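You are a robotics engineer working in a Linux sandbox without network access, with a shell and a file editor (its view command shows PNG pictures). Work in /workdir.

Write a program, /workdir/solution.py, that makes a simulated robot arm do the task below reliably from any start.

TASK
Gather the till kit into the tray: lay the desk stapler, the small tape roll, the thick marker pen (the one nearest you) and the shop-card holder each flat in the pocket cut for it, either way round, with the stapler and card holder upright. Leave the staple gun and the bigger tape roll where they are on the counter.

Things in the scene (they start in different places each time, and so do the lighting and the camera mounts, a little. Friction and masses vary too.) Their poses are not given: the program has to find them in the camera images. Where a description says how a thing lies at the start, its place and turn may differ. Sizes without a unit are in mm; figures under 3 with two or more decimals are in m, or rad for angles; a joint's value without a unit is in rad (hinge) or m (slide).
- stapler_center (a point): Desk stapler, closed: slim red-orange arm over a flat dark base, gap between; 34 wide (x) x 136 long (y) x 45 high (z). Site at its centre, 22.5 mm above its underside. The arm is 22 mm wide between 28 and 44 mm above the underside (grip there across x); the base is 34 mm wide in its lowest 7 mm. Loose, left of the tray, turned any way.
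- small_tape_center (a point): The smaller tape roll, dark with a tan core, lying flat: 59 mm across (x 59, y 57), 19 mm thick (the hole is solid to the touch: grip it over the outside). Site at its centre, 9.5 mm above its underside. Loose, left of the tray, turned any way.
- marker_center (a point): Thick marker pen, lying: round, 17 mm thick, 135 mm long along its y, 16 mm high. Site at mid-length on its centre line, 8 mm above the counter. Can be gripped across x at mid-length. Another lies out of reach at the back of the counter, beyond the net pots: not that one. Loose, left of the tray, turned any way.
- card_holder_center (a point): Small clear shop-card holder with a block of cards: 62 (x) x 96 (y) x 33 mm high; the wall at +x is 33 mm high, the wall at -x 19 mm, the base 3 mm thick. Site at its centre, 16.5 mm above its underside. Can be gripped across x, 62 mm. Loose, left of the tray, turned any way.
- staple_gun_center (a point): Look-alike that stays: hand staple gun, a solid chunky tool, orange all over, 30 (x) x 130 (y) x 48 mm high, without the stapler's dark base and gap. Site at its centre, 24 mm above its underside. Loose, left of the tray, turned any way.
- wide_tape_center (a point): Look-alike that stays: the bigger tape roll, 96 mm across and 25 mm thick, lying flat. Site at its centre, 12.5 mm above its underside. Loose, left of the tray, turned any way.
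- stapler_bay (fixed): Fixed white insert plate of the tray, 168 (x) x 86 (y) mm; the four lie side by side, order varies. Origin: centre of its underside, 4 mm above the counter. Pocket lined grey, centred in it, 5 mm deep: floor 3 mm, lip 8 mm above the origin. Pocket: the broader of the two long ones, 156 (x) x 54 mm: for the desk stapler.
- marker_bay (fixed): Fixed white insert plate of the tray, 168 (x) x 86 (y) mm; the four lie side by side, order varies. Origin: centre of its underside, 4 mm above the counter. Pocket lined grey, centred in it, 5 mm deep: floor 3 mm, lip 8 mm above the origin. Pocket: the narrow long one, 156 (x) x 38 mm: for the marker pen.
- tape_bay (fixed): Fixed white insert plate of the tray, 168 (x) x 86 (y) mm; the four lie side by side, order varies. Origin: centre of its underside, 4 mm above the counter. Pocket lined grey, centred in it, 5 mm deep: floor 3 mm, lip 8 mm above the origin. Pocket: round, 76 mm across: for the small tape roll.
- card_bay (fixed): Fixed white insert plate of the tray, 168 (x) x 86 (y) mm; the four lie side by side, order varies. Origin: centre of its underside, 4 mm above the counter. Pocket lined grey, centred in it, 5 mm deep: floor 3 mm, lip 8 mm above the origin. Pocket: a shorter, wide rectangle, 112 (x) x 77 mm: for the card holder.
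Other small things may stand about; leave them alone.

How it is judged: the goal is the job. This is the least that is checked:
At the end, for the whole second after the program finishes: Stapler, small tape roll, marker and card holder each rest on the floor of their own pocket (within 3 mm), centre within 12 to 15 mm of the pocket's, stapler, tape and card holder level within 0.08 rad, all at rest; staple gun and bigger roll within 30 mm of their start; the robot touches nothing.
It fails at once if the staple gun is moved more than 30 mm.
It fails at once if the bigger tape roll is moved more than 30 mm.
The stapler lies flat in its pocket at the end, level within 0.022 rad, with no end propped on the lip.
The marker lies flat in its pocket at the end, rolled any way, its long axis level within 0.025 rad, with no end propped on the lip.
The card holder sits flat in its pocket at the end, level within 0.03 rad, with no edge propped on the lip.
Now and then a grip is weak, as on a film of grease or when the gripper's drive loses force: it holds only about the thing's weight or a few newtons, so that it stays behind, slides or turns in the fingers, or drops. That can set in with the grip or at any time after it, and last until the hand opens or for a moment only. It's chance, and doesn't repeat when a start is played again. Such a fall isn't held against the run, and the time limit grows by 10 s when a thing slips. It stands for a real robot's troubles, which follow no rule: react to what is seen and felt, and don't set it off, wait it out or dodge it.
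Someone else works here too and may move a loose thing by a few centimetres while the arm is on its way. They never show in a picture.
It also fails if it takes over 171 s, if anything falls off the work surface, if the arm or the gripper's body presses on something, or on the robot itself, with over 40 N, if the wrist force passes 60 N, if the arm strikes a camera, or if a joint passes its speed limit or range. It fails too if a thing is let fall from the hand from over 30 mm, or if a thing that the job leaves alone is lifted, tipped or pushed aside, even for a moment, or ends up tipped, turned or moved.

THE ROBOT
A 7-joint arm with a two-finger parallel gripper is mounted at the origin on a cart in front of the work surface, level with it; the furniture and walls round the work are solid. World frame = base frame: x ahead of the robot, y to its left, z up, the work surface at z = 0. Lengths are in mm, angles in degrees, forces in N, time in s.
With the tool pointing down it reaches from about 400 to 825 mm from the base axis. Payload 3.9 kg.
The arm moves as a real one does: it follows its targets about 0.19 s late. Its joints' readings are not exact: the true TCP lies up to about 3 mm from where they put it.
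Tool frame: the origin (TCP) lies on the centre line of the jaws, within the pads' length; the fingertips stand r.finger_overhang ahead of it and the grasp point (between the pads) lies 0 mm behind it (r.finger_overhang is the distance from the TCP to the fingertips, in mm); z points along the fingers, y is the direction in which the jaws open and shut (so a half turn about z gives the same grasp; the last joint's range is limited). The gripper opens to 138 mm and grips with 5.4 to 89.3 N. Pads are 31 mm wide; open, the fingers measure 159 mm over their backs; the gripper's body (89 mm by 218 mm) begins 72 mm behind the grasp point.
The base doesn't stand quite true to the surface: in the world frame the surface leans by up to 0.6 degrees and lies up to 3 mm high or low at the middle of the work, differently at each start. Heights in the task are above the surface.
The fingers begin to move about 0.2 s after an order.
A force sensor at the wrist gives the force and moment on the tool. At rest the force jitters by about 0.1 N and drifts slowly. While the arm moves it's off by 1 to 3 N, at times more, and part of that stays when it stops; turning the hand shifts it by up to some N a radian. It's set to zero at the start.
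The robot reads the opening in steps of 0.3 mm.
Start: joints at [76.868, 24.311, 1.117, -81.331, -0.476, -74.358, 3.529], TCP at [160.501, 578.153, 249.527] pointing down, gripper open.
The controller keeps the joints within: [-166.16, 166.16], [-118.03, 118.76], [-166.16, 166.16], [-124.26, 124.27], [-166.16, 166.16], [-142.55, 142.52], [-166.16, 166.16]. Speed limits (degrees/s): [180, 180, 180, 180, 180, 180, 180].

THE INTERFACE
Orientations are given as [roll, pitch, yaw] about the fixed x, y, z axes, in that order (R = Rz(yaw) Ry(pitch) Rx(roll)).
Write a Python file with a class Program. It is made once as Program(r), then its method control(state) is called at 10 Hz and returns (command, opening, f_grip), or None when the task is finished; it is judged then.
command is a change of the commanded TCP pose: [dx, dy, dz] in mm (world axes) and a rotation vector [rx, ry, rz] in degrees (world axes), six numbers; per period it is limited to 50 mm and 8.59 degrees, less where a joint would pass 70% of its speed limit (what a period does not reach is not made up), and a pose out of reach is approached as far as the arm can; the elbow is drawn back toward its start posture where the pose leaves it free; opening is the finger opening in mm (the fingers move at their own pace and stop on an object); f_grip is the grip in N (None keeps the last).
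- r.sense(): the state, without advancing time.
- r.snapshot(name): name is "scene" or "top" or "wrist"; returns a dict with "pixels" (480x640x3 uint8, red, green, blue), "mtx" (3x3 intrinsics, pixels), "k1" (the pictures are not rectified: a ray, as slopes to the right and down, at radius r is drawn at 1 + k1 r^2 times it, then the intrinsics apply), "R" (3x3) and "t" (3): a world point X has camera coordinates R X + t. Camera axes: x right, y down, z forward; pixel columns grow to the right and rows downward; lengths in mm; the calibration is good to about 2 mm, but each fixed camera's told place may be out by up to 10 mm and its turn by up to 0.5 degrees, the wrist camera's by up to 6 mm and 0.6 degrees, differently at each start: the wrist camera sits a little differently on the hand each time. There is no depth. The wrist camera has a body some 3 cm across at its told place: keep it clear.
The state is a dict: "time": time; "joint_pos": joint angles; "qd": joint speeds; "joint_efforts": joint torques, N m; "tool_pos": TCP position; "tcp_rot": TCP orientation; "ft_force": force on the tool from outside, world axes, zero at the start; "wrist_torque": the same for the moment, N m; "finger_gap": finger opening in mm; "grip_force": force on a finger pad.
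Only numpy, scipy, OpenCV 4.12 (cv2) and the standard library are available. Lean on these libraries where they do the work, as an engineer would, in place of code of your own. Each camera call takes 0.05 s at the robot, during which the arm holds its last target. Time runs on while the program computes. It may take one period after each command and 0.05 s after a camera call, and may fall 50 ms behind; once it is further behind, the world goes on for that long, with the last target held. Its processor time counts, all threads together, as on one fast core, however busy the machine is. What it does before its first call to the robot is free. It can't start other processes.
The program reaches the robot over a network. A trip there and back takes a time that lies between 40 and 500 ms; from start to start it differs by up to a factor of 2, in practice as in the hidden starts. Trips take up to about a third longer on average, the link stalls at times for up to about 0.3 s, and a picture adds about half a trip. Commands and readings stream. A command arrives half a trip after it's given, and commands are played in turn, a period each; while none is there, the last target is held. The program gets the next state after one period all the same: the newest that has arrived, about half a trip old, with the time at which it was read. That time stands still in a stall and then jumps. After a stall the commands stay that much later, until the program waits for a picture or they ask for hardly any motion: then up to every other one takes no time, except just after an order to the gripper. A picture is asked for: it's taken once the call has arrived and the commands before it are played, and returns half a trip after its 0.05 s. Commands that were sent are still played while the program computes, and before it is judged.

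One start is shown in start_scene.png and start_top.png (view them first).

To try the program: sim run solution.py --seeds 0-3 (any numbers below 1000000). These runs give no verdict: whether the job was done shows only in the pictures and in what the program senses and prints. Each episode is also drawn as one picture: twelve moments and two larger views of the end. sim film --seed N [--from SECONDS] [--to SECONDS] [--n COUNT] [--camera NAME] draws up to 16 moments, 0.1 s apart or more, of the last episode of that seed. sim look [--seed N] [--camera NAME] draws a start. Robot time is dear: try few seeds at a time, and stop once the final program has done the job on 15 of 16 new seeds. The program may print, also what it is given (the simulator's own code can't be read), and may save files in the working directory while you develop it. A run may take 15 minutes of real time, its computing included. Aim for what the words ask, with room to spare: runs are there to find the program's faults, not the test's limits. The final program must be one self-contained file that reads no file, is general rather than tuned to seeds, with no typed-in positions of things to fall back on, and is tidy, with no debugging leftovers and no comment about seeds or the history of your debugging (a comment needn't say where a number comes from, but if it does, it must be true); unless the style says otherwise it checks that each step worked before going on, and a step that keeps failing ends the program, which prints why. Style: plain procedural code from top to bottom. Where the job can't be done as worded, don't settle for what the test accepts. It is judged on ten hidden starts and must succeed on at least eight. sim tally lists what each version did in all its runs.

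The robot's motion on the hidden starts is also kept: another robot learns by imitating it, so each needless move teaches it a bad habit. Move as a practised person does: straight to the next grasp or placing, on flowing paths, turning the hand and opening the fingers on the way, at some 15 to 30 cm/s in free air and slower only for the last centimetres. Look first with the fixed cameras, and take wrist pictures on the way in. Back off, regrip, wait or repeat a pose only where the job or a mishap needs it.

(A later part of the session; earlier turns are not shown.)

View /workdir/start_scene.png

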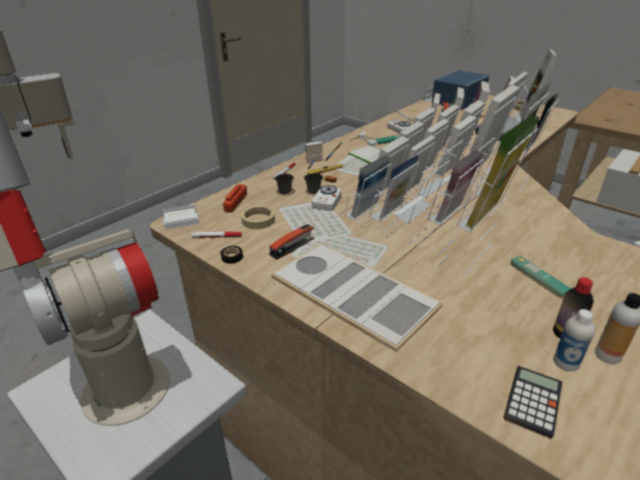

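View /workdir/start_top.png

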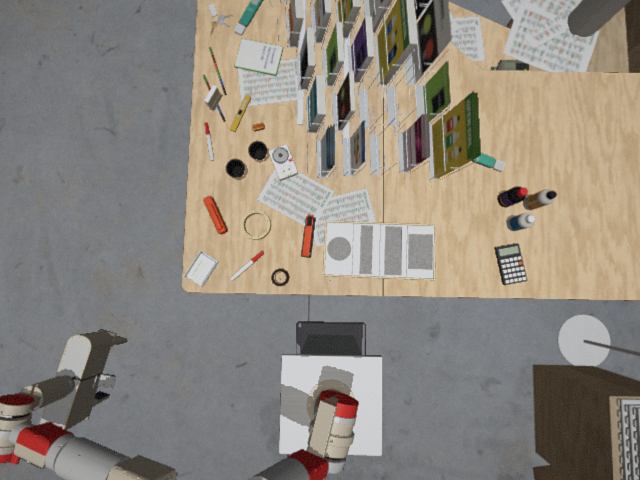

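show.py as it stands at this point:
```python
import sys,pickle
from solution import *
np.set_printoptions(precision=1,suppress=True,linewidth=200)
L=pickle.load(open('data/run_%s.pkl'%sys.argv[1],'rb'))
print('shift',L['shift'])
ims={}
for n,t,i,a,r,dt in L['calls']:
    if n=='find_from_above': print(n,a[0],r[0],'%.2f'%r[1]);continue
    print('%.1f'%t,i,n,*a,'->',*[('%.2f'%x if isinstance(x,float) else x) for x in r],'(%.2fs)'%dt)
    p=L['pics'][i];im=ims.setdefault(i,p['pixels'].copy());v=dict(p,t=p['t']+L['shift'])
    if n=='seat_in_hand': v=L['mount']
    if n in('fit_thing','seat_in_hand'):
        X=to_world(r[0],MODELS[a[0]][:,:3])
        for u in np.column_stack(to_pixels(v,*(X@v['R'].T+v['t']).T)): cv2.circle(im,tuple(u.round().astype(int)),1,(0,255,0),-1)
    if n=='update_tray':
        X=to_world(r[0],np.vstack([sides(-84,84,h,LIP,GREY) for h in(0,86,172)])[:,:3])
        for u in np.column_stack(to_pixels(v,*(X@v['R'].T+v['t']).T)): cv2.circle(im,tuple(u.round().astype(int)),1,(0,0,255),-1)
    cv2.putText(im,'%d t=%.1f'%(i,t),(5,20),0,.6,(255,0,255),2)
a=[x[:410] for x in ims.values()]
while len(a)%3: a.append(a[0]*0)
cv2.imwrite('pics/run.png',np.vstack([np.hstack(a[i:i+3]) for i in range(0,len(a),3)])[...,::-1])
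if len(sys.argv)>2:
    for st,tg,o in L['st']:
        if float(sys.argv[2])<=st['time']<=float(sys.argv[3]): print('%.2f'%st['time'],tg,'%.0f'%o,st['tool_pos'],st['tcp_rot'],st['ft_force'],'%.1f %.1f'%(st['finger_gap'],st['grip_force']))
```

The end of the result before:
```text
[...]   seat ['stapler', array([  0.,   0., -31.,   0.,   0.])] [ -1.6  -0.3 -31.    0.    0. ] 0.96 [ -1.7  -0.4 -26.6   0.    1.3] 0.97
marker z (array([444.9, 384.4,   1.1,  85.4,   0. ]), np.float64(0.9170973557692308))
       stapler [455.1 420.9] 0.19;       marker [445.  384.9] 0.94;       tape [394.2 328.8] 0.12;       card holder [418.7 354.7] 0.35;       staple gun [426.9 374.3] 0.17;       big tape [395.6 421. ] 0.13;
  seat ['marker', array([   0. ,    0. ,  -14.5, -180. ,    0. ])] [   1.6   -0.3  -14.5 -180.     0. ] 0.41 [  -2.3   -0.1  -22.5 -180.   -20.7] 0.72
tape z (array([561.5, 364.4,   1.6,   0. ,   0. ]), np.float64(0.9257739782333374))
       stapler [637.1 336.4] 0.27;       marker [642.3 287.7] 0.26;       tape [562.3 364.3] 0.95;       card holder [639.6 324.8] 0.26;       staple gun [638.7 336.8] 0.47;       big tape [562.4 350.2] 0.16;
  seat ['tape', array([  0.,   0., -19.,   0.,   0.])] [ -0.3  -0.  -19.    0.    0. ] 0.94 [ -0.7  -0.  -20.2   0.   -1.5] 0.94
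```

```bash
cd /workdir; cat solution.py tail.py > dev.py; sim run dev.py --seeds 19-26
```

```text
seed 19: ran (44.59 s, 2.23 s of it while the program computed)
  peaks (forces smoothed over 0.04 s; joint_speed as a share of its limit): {'wrist_N': 9.84, 'joint_speed': 0.48}
  printed:
    stapler: it slipped from the fingers
    The kit is in the tray.
    log 533.56
seed 20: ran (47.74 s, 1.87 s of it while the program computed)
  peaks (forces smoothed over 0.04 s; joint_speed as a share of its limit): {'wrist_N': 12.65, 'joint_speed': 0.29}; upsets: ['stapler was moved 26 mm at 3.7 s']
  printed:
    marker: it does not lie in its pocket
    The kit is in the tray.
    log 521.61
seed 21: ran (49.93 s, 2.18 s of it while the program computed)
  peaks (forces smoothed over 0.04 s; joint_speed as a share of its limit): {'wrist_N': 10.76, 'joint_speed': 0.25}
  printed:
    card holder: it does not lie in its pocket
    stapler: it slipped from the fingers
    The kit is in the tray.
    log 553.07
seed 22: ran (44.78 s, 1.77 s of it while the program computed)
  peaks (forces smoothed over 0.04 s; joint_speed as a share of its limit): {'wrist_N': 8.93, 'joint_speed': 0.36}
  printed:
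    The kit is in the tray.
    log 541.41
seed 23: ran (43.11 s, 1.87 s of it while the program computed)
  peaks (forces smoothed over 0.04 s; joint_speed as a share of its limit): {'wrist_N': 9.45, 'joint_speed': 0.3}; upsets: ['stapler was moved 27 mm at 3.5 s']
  printed:
    The kit is in the tray.
    log 518.29
seed 24: stopped at 17.69 s: the force at the wrist passed 60 N (17.69 s, 1.38 s of it while the program computed)
  peaks (forces smoothed over 0.04 s; joint_speed as a share of its limit): {'wrist_N': 63.65, 'joint_speed': 0.43}; upsets: ['stapler was moved 35 mm at 3.5 s']
seed 25: ran (51.86 s, 2.58 s of it while the program computed)
  peaks (forces smoothed over 0.04 s; joint_speed as a share of its limit): {'wrist_N': 17.22, 'joint_speed': 0.47}
  printed:
    stapler: it slipped from the fingers
    card holder: it does not lie in its pocket
    The kit is in the tray.
    log 510.19
seed 26: ran (42.13 s, 2.23 s of it while the program computed)
  peaks (forces smoothed over 0.04 s; joint_speed as a share of its limit): {'wrist_N': 10.8, 'joint_speed': 0.23}
  printed:
    The kit is in the tray.
    log 519.65
seed 19 drawn, picture: /workdir/pics/film_15_19.png
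seed 20 drawn, picture: /workdir/pics/film_15_20.png
seed 21 drawn, picture: /workdir/pics/film_15_21.png
seed 22 drawn, picture: /workdir/pics/film_15_22.png
seed 23 drawn, picture: /workdir/pics/film_15_23.png
seed 24 drawn, picture: /workdir/pics/film_15_24.png
seed 25 drawn, picture: /workdir/pics/film_15_25.png
seed 26 drawn, picture: /workdir/pics/film_15_26.png
8 run
```

```bash
cd /workdir; ls -t data/run*; for k in 521.61 553.07 510.19 533.56; do echo == $k; python3 show.py $k | grep -v from_above; cp pics/run.png pics/r$k.png; done; sim film --seed 24 --from 14.5 --to 17.7 --n 12 --camera wrist
```

View /workdir/pics/film_15_24.png

```text
data/run_510.19.pkl
data/run_519.65.pkl
data/run_518.29.pkl
data/run_505.73.pkl
data/run_553.07.pkl
data/run_533.56.pkl
data/run_521.61.pkl
data/run_541.41.pkl
data/run_524.24.pkl
data/run_501.65.pkl
== 521.61
shift [-0.5  1.4 -1.7]
3.8 2 fit_thing card holder [410.5 254.3   0.  140.2   0. ] 24 18 -> [417.4 264.7   0.  140.1   0. ] 0.77 (0.02s)
3.8 2 note_height card holder [417.4 264.7   0.  140.1   0. ] -> [417.4 264.8  -0.2 140.1   0. ] (array([417.4, 264.7,  -0.6]), np.float64(5.262096121783739)) (0.02s)
8.8 3 seat_in_hand card holder [   0.     0.   -19.5 -180.     0. ] -> [  -0.2   -0.5  -19.5 -180.     0. ] 0.72 (0.03s)
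8.8 3 update_tray -> [ 495.9 -195.7    3.2    0.9    0. ] True (0.02s)
11.4 4 update_tray -> [ 495.9 -196.4    3.8    0.7    0. ] True (0.03s)
11.4 4 fit_thing card holder [ 497.8 -324.7   10.8 -179.1    0. ] 20 12 -> [ 497.7 -324.5   10.8 -178.6    0. ] 0.64 (0.02s)
13.7 5 fit_thing tape [443.5  97.9   1.9   0.    0. ] 24 18 -> [442.6  98.6   1.9   0.    0. ] 0.88 (0.01s)
13.7 5 note_height tape [442.6  98.6   1.9   0.    0. ] -> [442.5  98.6   1.5   0.    0. ] (array([442. ,  98.8,   0.1]), np.float64(2.7948277180542065)) (0.01s)
17.7 6 seat_in_hand tape [  0.   0. -19.   0.   0.] -> [  0.8   0.1 -19.    0.    0. ] 0.88 (0.03s)
17.7 6 update_tray -> [ 496.1 -195.     3.7    0.8    0. ] True (0.02s)
20.3 7 update_tray -> [ 496.8 -195.     3.3    0.8    0. ] True (0.02s)
20.3 7 fit_thing tape [ 496.7 -238.    10.3    0.8    0. ] 20 12 -> [ 496.2 -237.7   10.3    0.8    0. ] 0.79 (0.01s)
22.8 8 fit_thing stapler [ 595.5  234.6    1.  -103.7    0. ] 24 18 -> [ 572.2  250.3    1.  -102.7    0. ] 0.83 (0.02s)
22.8 8 note_height stapler [ 572.2  250.3    1.  -102.7    0. ] -> [ 572.2  250.4    1.2 -102.7    0. ] (array([572.6, 251.2,   2.8]), np.float64(4.281540227755323)) (0.01s)
27.0 9 seat_in_hand stapler [   0.    0.  -31. -180.    0.] -> [   2.2    0.3  -31.  -180.     0. ] 0.91 (0.03s)
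27.0 9 update_tray -> [ 496.9 -193.5    4.     0.7    0. ] True (0.02s)
29.5 10 update_tray -> [ 496.8 -193.7    3.3    0.6    0. ] True (0.02s)
29.5 10 fit_thing stapler [ 496.4 -150.5   10.3 -179.3    0. ] 20 12 -> [ 495.7 -150.3   10.3 -179.3    0. ] 0.81 (0.02s)
32.3 11 fit_thing marker [ 462.4  414.1    0.4 -154.3    0. ] 24 18 -> [ 461.3  415.8    0.4 -153.9    0. ] 0.94 (0.02s)
32.3 11 note_height marker [ 461.3  415.8    0.4 -153.9    0. ] -> [ 460.9  415.7   -1.2 -153.9    0. ] (array([460.4, 415.6,  -2.1]), np.float64(1.8526193770393942)) (0.02s)
37.0 12 seat_in_hand marker [   0.    0.  -14. -180.    0.] -> [  -9.1   -0.4  -17.8 -180.    42.1] 0.35347816 (0.02s)
37.0 12 update_tray -> [ 497.5 -191.6    5.9    0.7    0. ] True (0.03s)
40.1 13 update_tray -> [ 497.4 -191.6    5.6    0.9    0. ] True (0.02s)
40.1 13 fit_thing marker [ 495.9  -62.6   12.6 -179.3    0. ] 20 12 -> [ 511.8  -60.7   12.6 -179.7    0. ] 0.77 (0.02s)
40.9 14 fit_thing marker [ 511.8  -60.7   12.6 -179.7    0. ] 24 18 -> [ 511.8  -60.7   12.6 -179.7    0. ] 0.76 (0.02s)
40.9 14 fit_thing stapler [ 495.7 -150.3   12.6 -179.3    0. ] 32 12 -> [ 498.2 -148.6   12.6 -178.2    0. ] 0.64 (0.02s)
43.4 15 seat_in_hand marker [   0.     0.   -16.5 -180.     0. ] -> [   0.6   -4.9  -16.5 -180.     0. ] 0.34 (0.02s)
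43.4 15 update_tray -> [ 497.2 -191.9    5.     0.7    0. ] True (0.03s)
46.1 16 update_tray -> [ 497.1 -192.2    3.6    0.5    0. ] True (0.02s)
46.1 16 fit_thing marker [ 495.7  -62.9   10.6 -179.3    0. ] 20 12 -> [ 493.8  -63.3   10.6 -178.7    0. ] 0.74 (0.02s)
== 553.07
shift [-0.4 -0.8 -1.1]
3.7 2 fit_thing card holder [453.  332.3   0.  146.8   0. ] 24 18 -> [445.1 320.7   0.  147.1   0. ] 0.85 (0.03s)
3.7 2 note_height card holder [445.1 320.7   0.  147.1   0. ] -> [445.3 320.7   0.6 147.1   0. ] (array([445.9, 320.7,   1.6]), np.float64(4.274860774887333)) (0.02s)
9.1 3 seat_in_hand card holder [   0.     0.   -19.5 -180.     0. ] -> [  -7.1    0.3  -18.6 -180.     6.9] 0.87 (0.03s)
9.1 3 update_tray -> [ 542.2 -294.6    3.7   -9.4    0. ] True (0.02s)
11.9 4 update_tray -> [ 542.3 -294.7    4.1   -9.3    0. ] True (0.02s)
11.9 4 fit_thing card holder [ 521.  -421.9   11.1 -189.4    0. ] 20 12 -> [ 502.6 -419.3   11.1 -189.2    0. ] 0.57 (0.02s)
12.7 5 fit_thing card holder [ 502.6 -419.3   11.1 -189.2    0. ] 24 18 -> [ 530.  -424.    11.1 -189.4    0. ] 0.72 (0.02s)
15.5 6 seat_in_hand card holder [   0.     0.   -19.5 -180.     0. ] -> [  -1.1    0.2  -19.5 -180.     0. ] 0.82 (0.04s)
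15.5 6 update_tray -> [ 542.3 -294.1    3.    -9.4    0. ] True (0.03s)
18.1 7 update_tray -> [ 542.4 -294.5    3.6   -9.7    0. ] True (0.02s)
18.1 7 fit_thing card holder [ 521.2 -421.4   10.6 -189.4    0. ] 20 12 -> [ 513.7 -420.3   10.6 -189.3    0. ] 0.72 (0.02s)
21.0 8 fit_thing tape [476.7 191.7   1.7   0.    0. ] 24 18 -> [478.3 194.    1.7   0.    0. ] 0.95 (0.01s)
21.0 8 note_height tape [478.3 194.    1.7   0.    0. ] -> [478.3 194.1   1.5   0.    0. ] (array([478.2, 194. ,   1.3]), np.float64(2.295178963997642)) (0.01s)
25.6 9 seat_in_hand tape [  0.   0. -19.   0.   0.] -> [  0.2   0.2 -19.    0.    0. ] 0.96 (0.03s)
25.6 9 update_tray -> [ 542.4 -294.4    5.1   -9.4    0. ] True (0.02s)
28.3 10 update_tray -> [ 542.7 -294.2    4.7   -9.4    0. ] True (0.03s)
28.3 10 fit_thing tape [ 535.4 -336.8   11.7   -9.4    0. ] 20 12 -> [ 535.9 -337.2   11.7   -9.4    0. ] 0.95 (0.01s)
30.2 11 fit_thing stapler [488.9  23.8   2.4  79.8   0. ] 24 18 -> [491.2  27.7   2.4  79.7   0. ] 0.96 (0.02s)
30.2 11 note_height stapler [491.2  27.7   2.4  79.7   0. ] -> [491.2  27.7   2.4  79.7   0. ] (array([491.2,  27.6,   2.6]), np.float64(2.814016958173177)) (0.01s)
30.2 11 fit_thing staple gun [ 592.3   38.2    2.4 -135.4    0. ] 32 12 -> [ 591.3   37.2    2.4 -134.9    0. ] 0.53 (0.02s)
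33.2 12 fit_thing stapler [489.7  26.7   2.4  79.7   0. ] 24 18 -> [490.   27.4   2.4  79.3   0. ] 0.96 (0.02s)
33.2 12 note_height stapler [490.   27.4   2.4  79.3   0. ] -> [490.   27.3   2.3  79.3   0. ] (array([489.9,  27.2,   1.8]), np.float64(2.830301955469757)) (0.01s)
33.2 12 fit_thing staple gun [ 592.3   38.2    2.3 -135.4    0. ] 32 12 -> [ 591.6   38.     2.3 -135.7    0. ] 0.54 (0.02s)
37.0 13 seat_in_hand stapler [  0.   0. -31.   0.   0.] -> [ -0.4   0.1 -31.    0.    0. ] 0.97 (0.03s)
37.0 13 update_tray -> [ 543.  -292.6    5.9   -9.4    0. ] True (0.02s)
39.5 14 update_tray -> [ 543.  -292.7    5.1   -9.5    0. ] True (0.02s)
39.5 14 fit_thing stapler [ 550.  -250.2   12.1   -9.4    0. ] 20 12 -> [ 550.4 -250.4   12.1   -9.2    0. ] 0.93 (0.02s)
41.8 15 fit_thing marker [617.4 166.2   1.8  53.7   0. ] 24 18 -> [617.7 168.2   1.8  54.4   0. ] 0.61 (0.02s)
41.8 15 note_height marker [617.7 168.2   1.8  54.4   0. ] -> [617.8 168.3   2.   54.4   0. ] (array([618.8, 168.4,   4.7]), np.float64(4.736231061051891)) (0.02s)
45.8 16 seat_in_hand marker [  0.   0. -14.   0.   0.] -> [  1.2   0.8 -14.    0.    0. ] 1.00 (0.02s)
45.8 16 update_tray -> [ 544.1 -291.3    7.    -9.2    0. ] True (0.03s)
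48.3 17 update_tray -> [ 543.8 -290.8    7.    -9.6    0. ] True (0.02s)
48.3 17 fit_thing marker [ 564.9 -163.9   14.    -9.2    0. ] 20 12 -> [ 565.5 -163.2   14.    -9.2    0. ] 0.70 (0.02s)
== 510.19
shift [-4.2  3.3  0.9]
4.3 2 fit_thing stapler [553.2 323.9   0.   26.3   0. ] 24 18 -> [567.8 331.9   0.   26.9   0. ] 0.95 (0.02s)
4.3 2 note_height stapler [567.8 331.9   0.   26.9   0. ] -> [567.9 332.    0.4  26.9   0. ] (array([567.7, 331.9,   0.8]), np.float64(2.9242765739870897)) (0.02s)
4.3 2 fit_thing tape [549.3 231.1   0.4   0.    0. ] 32 12 -> [548.  230.6   0.4   0.    0. ] 0.95 (0.01s)
7.8 3 fit_thing stapler [562.5 329.5   0.4  26.9   0. ] 24 18 -> [565.9 332.5   0.4  27.    0. ] 0.95 (0.02s)
7.8 3 note_height stapler [565.9 332.5   0.4  27.    0. ] -> [565.8 332.4  -0.   27.    0. ] (array([565.7, 332.3,  -0.9]), np.float64(2.8667703370515607)) (0.01s)
7.8 3 fit_thing tape [548.  230.6  -0.    0.    0. ] 32 12 -> [548.2 230.5  -0.    0.    0. ] 0.70462203 (0.02s)
13.1 4 seat_in_hand stapler [  0.   0. -31.   0.   0.] -> [ -0.    0.4 -31.    0.    0. ] 0.95 (0.03s)
13.1 4 update_tray -> [ 496.9 -256.5    3.8   -3.     0. ] True (0.02s)
15.8 5 update_tray -> [ 495.9 -256.6    3.6   -2.8    0. ] True (0.02s)
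15.8 5 fit_thing stapler [ 490.1 -385.3   10.6   -3.     0. ] 20 12 -> [ 490.3 -384.5   10.6   -3.     0. ] 0.94 (0.02s)
18.5 6 fit_thing card holder [558.4 131.3   1.3  98.1   0. ] 24 18 -> [556.4 133.8   1.3  98.    0. ] 0.74 (0.03s)
18.5 6 note_height card holder [556.4 133.8   1.3  98.    0. ] -> [556.4 133.8   1.4  98.    0. ] (array([556.1, 133.1,   4.3]), np.float64(5.5971729026756964)) (0.02s)
18.5 6 fit_thing tape [548.2 230.5   1.    0.    0. ] 32 12 -> [548.9 226.2   1.    0.    0. ] 0.80571294 (0.02s)
18.5 6 fit_thing marker [451.2  62.8   1.8 118.9   0. ] 32 12 -> [449.1  57.7   1.8 118.2   0. ] 0.97 (0.02s)
23.0 7 seat_in_hand card holder [   0.     0.   -19.5 -180.     0. ] -> [  -0.1   -0.   -19.5 -180.     0. ] 0.63 (0.04s)
23.0 7 update_tray -> [ 497.1 -255.2    3.    -3.     0. ] True (0.04s)
25.8 8 update_tray -> [ 497.2 -255.5    3.4   -3.     0. ] True (0.02s)
25.8 8 fit_thing card holder [ 494.9 -298.2   10.4 -183.     0. ] 20 12 -> [ 504.2 -297.4   10.4 -183.     0. ] 0.71 (0.03s)
26.6 9 fit_thing card holder [ 504.2 -297.4   10.4 -183.     0. ] 24 18 -> [ 504.2 -297.1   10.4 -183.4    0. ] 0.73 (0.03s)
26.6 9 fit_thing stapler [ 490.3 -384.5   10.4   -3.     0. ] 32 12 -> [ 490.2 -383.7   10.4   -2.1    0. ] 0.80 (0.03s)
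29.4 10 seat_in_hand card holder [   0.     0.   -19.5 -180.     0. ] -> [  -0.5    0.1  -19.5 -180.     0. ] 0.74 (0.05s)
29.4 10 update_tray -> [ 497.  -255.4    3.3   -3.1    0. ] True (0.03s)
32.1 11 update_tray -> [ 496.7 -255.4    3.7   -3.2    0. ] True (0.03s)
32.1 11 fit_thing card holder [ 494.7 -298.3   10.7 -183.1    0. ] 20 12 -> [ 495.8 -297.    10.7 -182.7    0. ] 0.67 (0.03s)
34.2 12 fit_thing marker [449.1  57.7   1.8 118.2   0. ] 24 18 -> [448.9  58.4   1.8 118.5   0. ] 0.96 (0.02s)
34.2 12 note_height marker [448.9  58.4   1.8 118.5   0. ] -> [448.8  58.7   1.2 118.5   0. ] (array([448.4,  59.2,  -0.5]), np.float64(1.7107384680679523)) (0.02s)
38.0 13 seat_in_hand marker [   0.    0.  -14. -180.    0.] -> [   0.1   -2.6  -14.  -180.     0. ] 0.45 (0.04s)
38.0 13 update_tray -> [ 497.4 -254.2    3.7   -3.1    0. ] True (0.03s)
40.8 14 update_tray -> [ 497.3 -254.1    2.9   -3.2    0. ] True (0.03s)
40.8 14 fit_thing marker [ 499.7 -211.2    9.9 -183.1    0. ] 20 12 -> [ 499.8 -211.7    9.9 -184.8    0. ] 0.74 (0.02s)
43.2 15 fit_thing tape [548.9 226.2   0.3   0.    0. ] 24 18 -> [548.1 229.2   0.3   0.    0. ] 0.95 (0.02s)
43.2 15 note_height tape [548.1 229.2   0.3   0.    0. ] -> [548.1 229.2   0.2   0.    0. ] (array([548. , 229.2,  -0. ]), np.float64(2.3017394453542153)) (0.01s)
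47.3 16 seat_in_hand tape [  0.   0. -19.   0.   0.] -> [  0.1   0.1 -19.    0.    0. ] 0.97 (0.03s)
47.3 16 update_tray -> [ 497.1 -253.     2.6   -3.     0. ] True (0.03s)
50.1 17 update_tray -> [ 497.9 -252.7    3.4   -2.9    0. ] True (0.02s)
50.1 17 fit_thing tape [ 503.8 -124.2   10.4   -3.     0. ] 20 12 -> [ 504.9 -123.9   10.4   -3.     0. ] 0.93 (0.02s)
== 533.56
shift [-3.9  2.   1.2]
3.5 2 fit_thing stapler [404.7 399.5   0.  109.6   0. ] 24 18 -> [400.8 392.5   0.  108.3   0. ] 0.88 (0.02s)
3.5 2 note_height stapler [400.8 392.5   0.  108.3   0. ] -> [400.9 392.3  -0.7 108.3   0. ] (array([400.8, 392.2,  -1.4]), np.float64(3.6864094451168326)) (0.02s)
6.6 3 fit_thing stapler [395.6 385.9  -0.7 108.3   0. ] 24 18 -> [397.6 389.8  -0.7 107.4   0. ] 0.90 (0.02s)
6.6 3 note_height stapler [397.6 389.8  -0.7 107.4   0. ] -> [397.6 389.8  -0.7 107.4   0. ] (array([397.6, 389.7,  -0.9]), np.float64(3.4442424393500315)) (0.01s)
11.9 4 seat_in_hand stapler [  0.   0. -31.   0.   0.] -> [ -1.8  -0.4 -31.    0.    0. ] 0.90 (0.03s)
11.9 4 update_tray -> [ 523.4 -252.3   -0.4  -10.8    0. ] True (0.02s)
14.5 5 update_tray -> [ 522.9 -251.2    0.2  -10.6    0. ] True (0.02s)
14.5 5 fit_thing stapler [ 499.1 -379.     7.2  -10.8    0. ] 20 12 -> [ 502.4 -376.7    7.2  -10.9    0. ] 0.89 (0.02s)
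18.0 6 fit_thing card holder [603.5 372.9  -0.7  62.3   0. ] 24 18 -> [604.6 373.9  -0.7  61.6   0. ] 0.88 (0.03s)
18.0 6 note_height card holder [604.6 373.9  -0.7  61.6   0. ] -> [604.8 374.3   0.9  61.6   0. ] (array([605.7, 375.3,   5.9]), np.float64(3.8119949934075574)) (0.02s)
23.2 7 seat_in_hand card holder [  0.    0.  -19.5   0.    0. ] -> [ -2.4  -0.4 -19.5   0.    0. ] 0.85 (0.03s)
23.2 7 update_tray -> [ 522.3 -251.5    0.6  -10.7    0. ] True (0.03s)
25.8 8 update_tray -> [ 522.5 -249.9    1.   -10.5    0. ] True (0.02s)
25.8 8 fit_thing card holder [ 514.3 -293.8    8.   -10.7    0. ] 20 12 -> [ 515.5 -294.     8.   -10.7    0. ] 0.79 (0.02s)
28.2 9 fit_thing tape [434.7 132.2   0.4   0.    0. ] 24 18 -> [435.4 131.5   0.4   0.    0. ] 0.84 (0.01s)
28.2 9 note_height tape [435.4 131.5   0.4   0.    0. ] -> [435.4 131.6   0.4   0.    0. ] (array([435.4, 131.5,   0.3]), np.float64(3.3800863087016895)) (0.01s)
28.2 9 fit_thing staple gun [427.1 254.9   0.5 -25.5   0. ] 32 12 -> [426.  252.3   0.5 -19.3   0. ] 0.55 (0.02s)
32.2 10 seat_in_hand tape [  0.   0. -19.   0.   0.] -> [  0.2   0.  -19.    0.    0. ] 0.92 (0.03s)
32.2 10 update_tray -> [ 522.5 -249.6    1.2  -10.5    0. ] True (0.02s)
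34.8 11 update_tray -> [ 522.  -248.5    2.1  -10.7    0. ] True (0.02s)
34.8 11 fit_thing tape [ 530.3 -207.3    9.1  -10.5    0. ] 20 12 -> [ 531.6 -207.5    9.1  -10.5    0. ] 0.84 (0.01s)
36.4 12 fit_thing marker [596.3  42.9   0.9 -63.8   0. ] 24 18 -> [599.4  38.8   0.9 -67.9   0. ] 0.49 (0.02s)
36.4 12 fit_thing marker [596.3  42.9   0.9 -63.8   0. ] 76 180 -> [599.4  38.8   0.9 -67.9   0. ] 0.49 (0.29s)
36.4 12 note_height marker [599.4  38.8   0.9 -67.9   0. ] -> [599.4  38.8   0.9 -67.9   0. ] (array([598.2,  38.6,  -2.4]), np.float64(8.620032527721477)) (0.02s)
40.3 13 seat_in_hand marker [  0.   0. -14.   0.   0.] -> [  1.1  -0.2 -14.    0.    0. ] 0.98 (0.02s)
40.3 13 update_tray -> [ 521.8 -249.6    0.9  -10.1    0. ] True (0.02s)
42.9 14 update_tray -> [ 521.6 -247.7    0.7  -10.6    0. ] True (0.02s)
42.9 14 fit_thing marker [ 544.3 -122.5    7.7  -10.1    0. ] 20 12 -> [ 544.5 -122.     7.7  -10.8    0. ] 0.63 (0.02s)
picture: /workdir/pics/part_0_24.png
```

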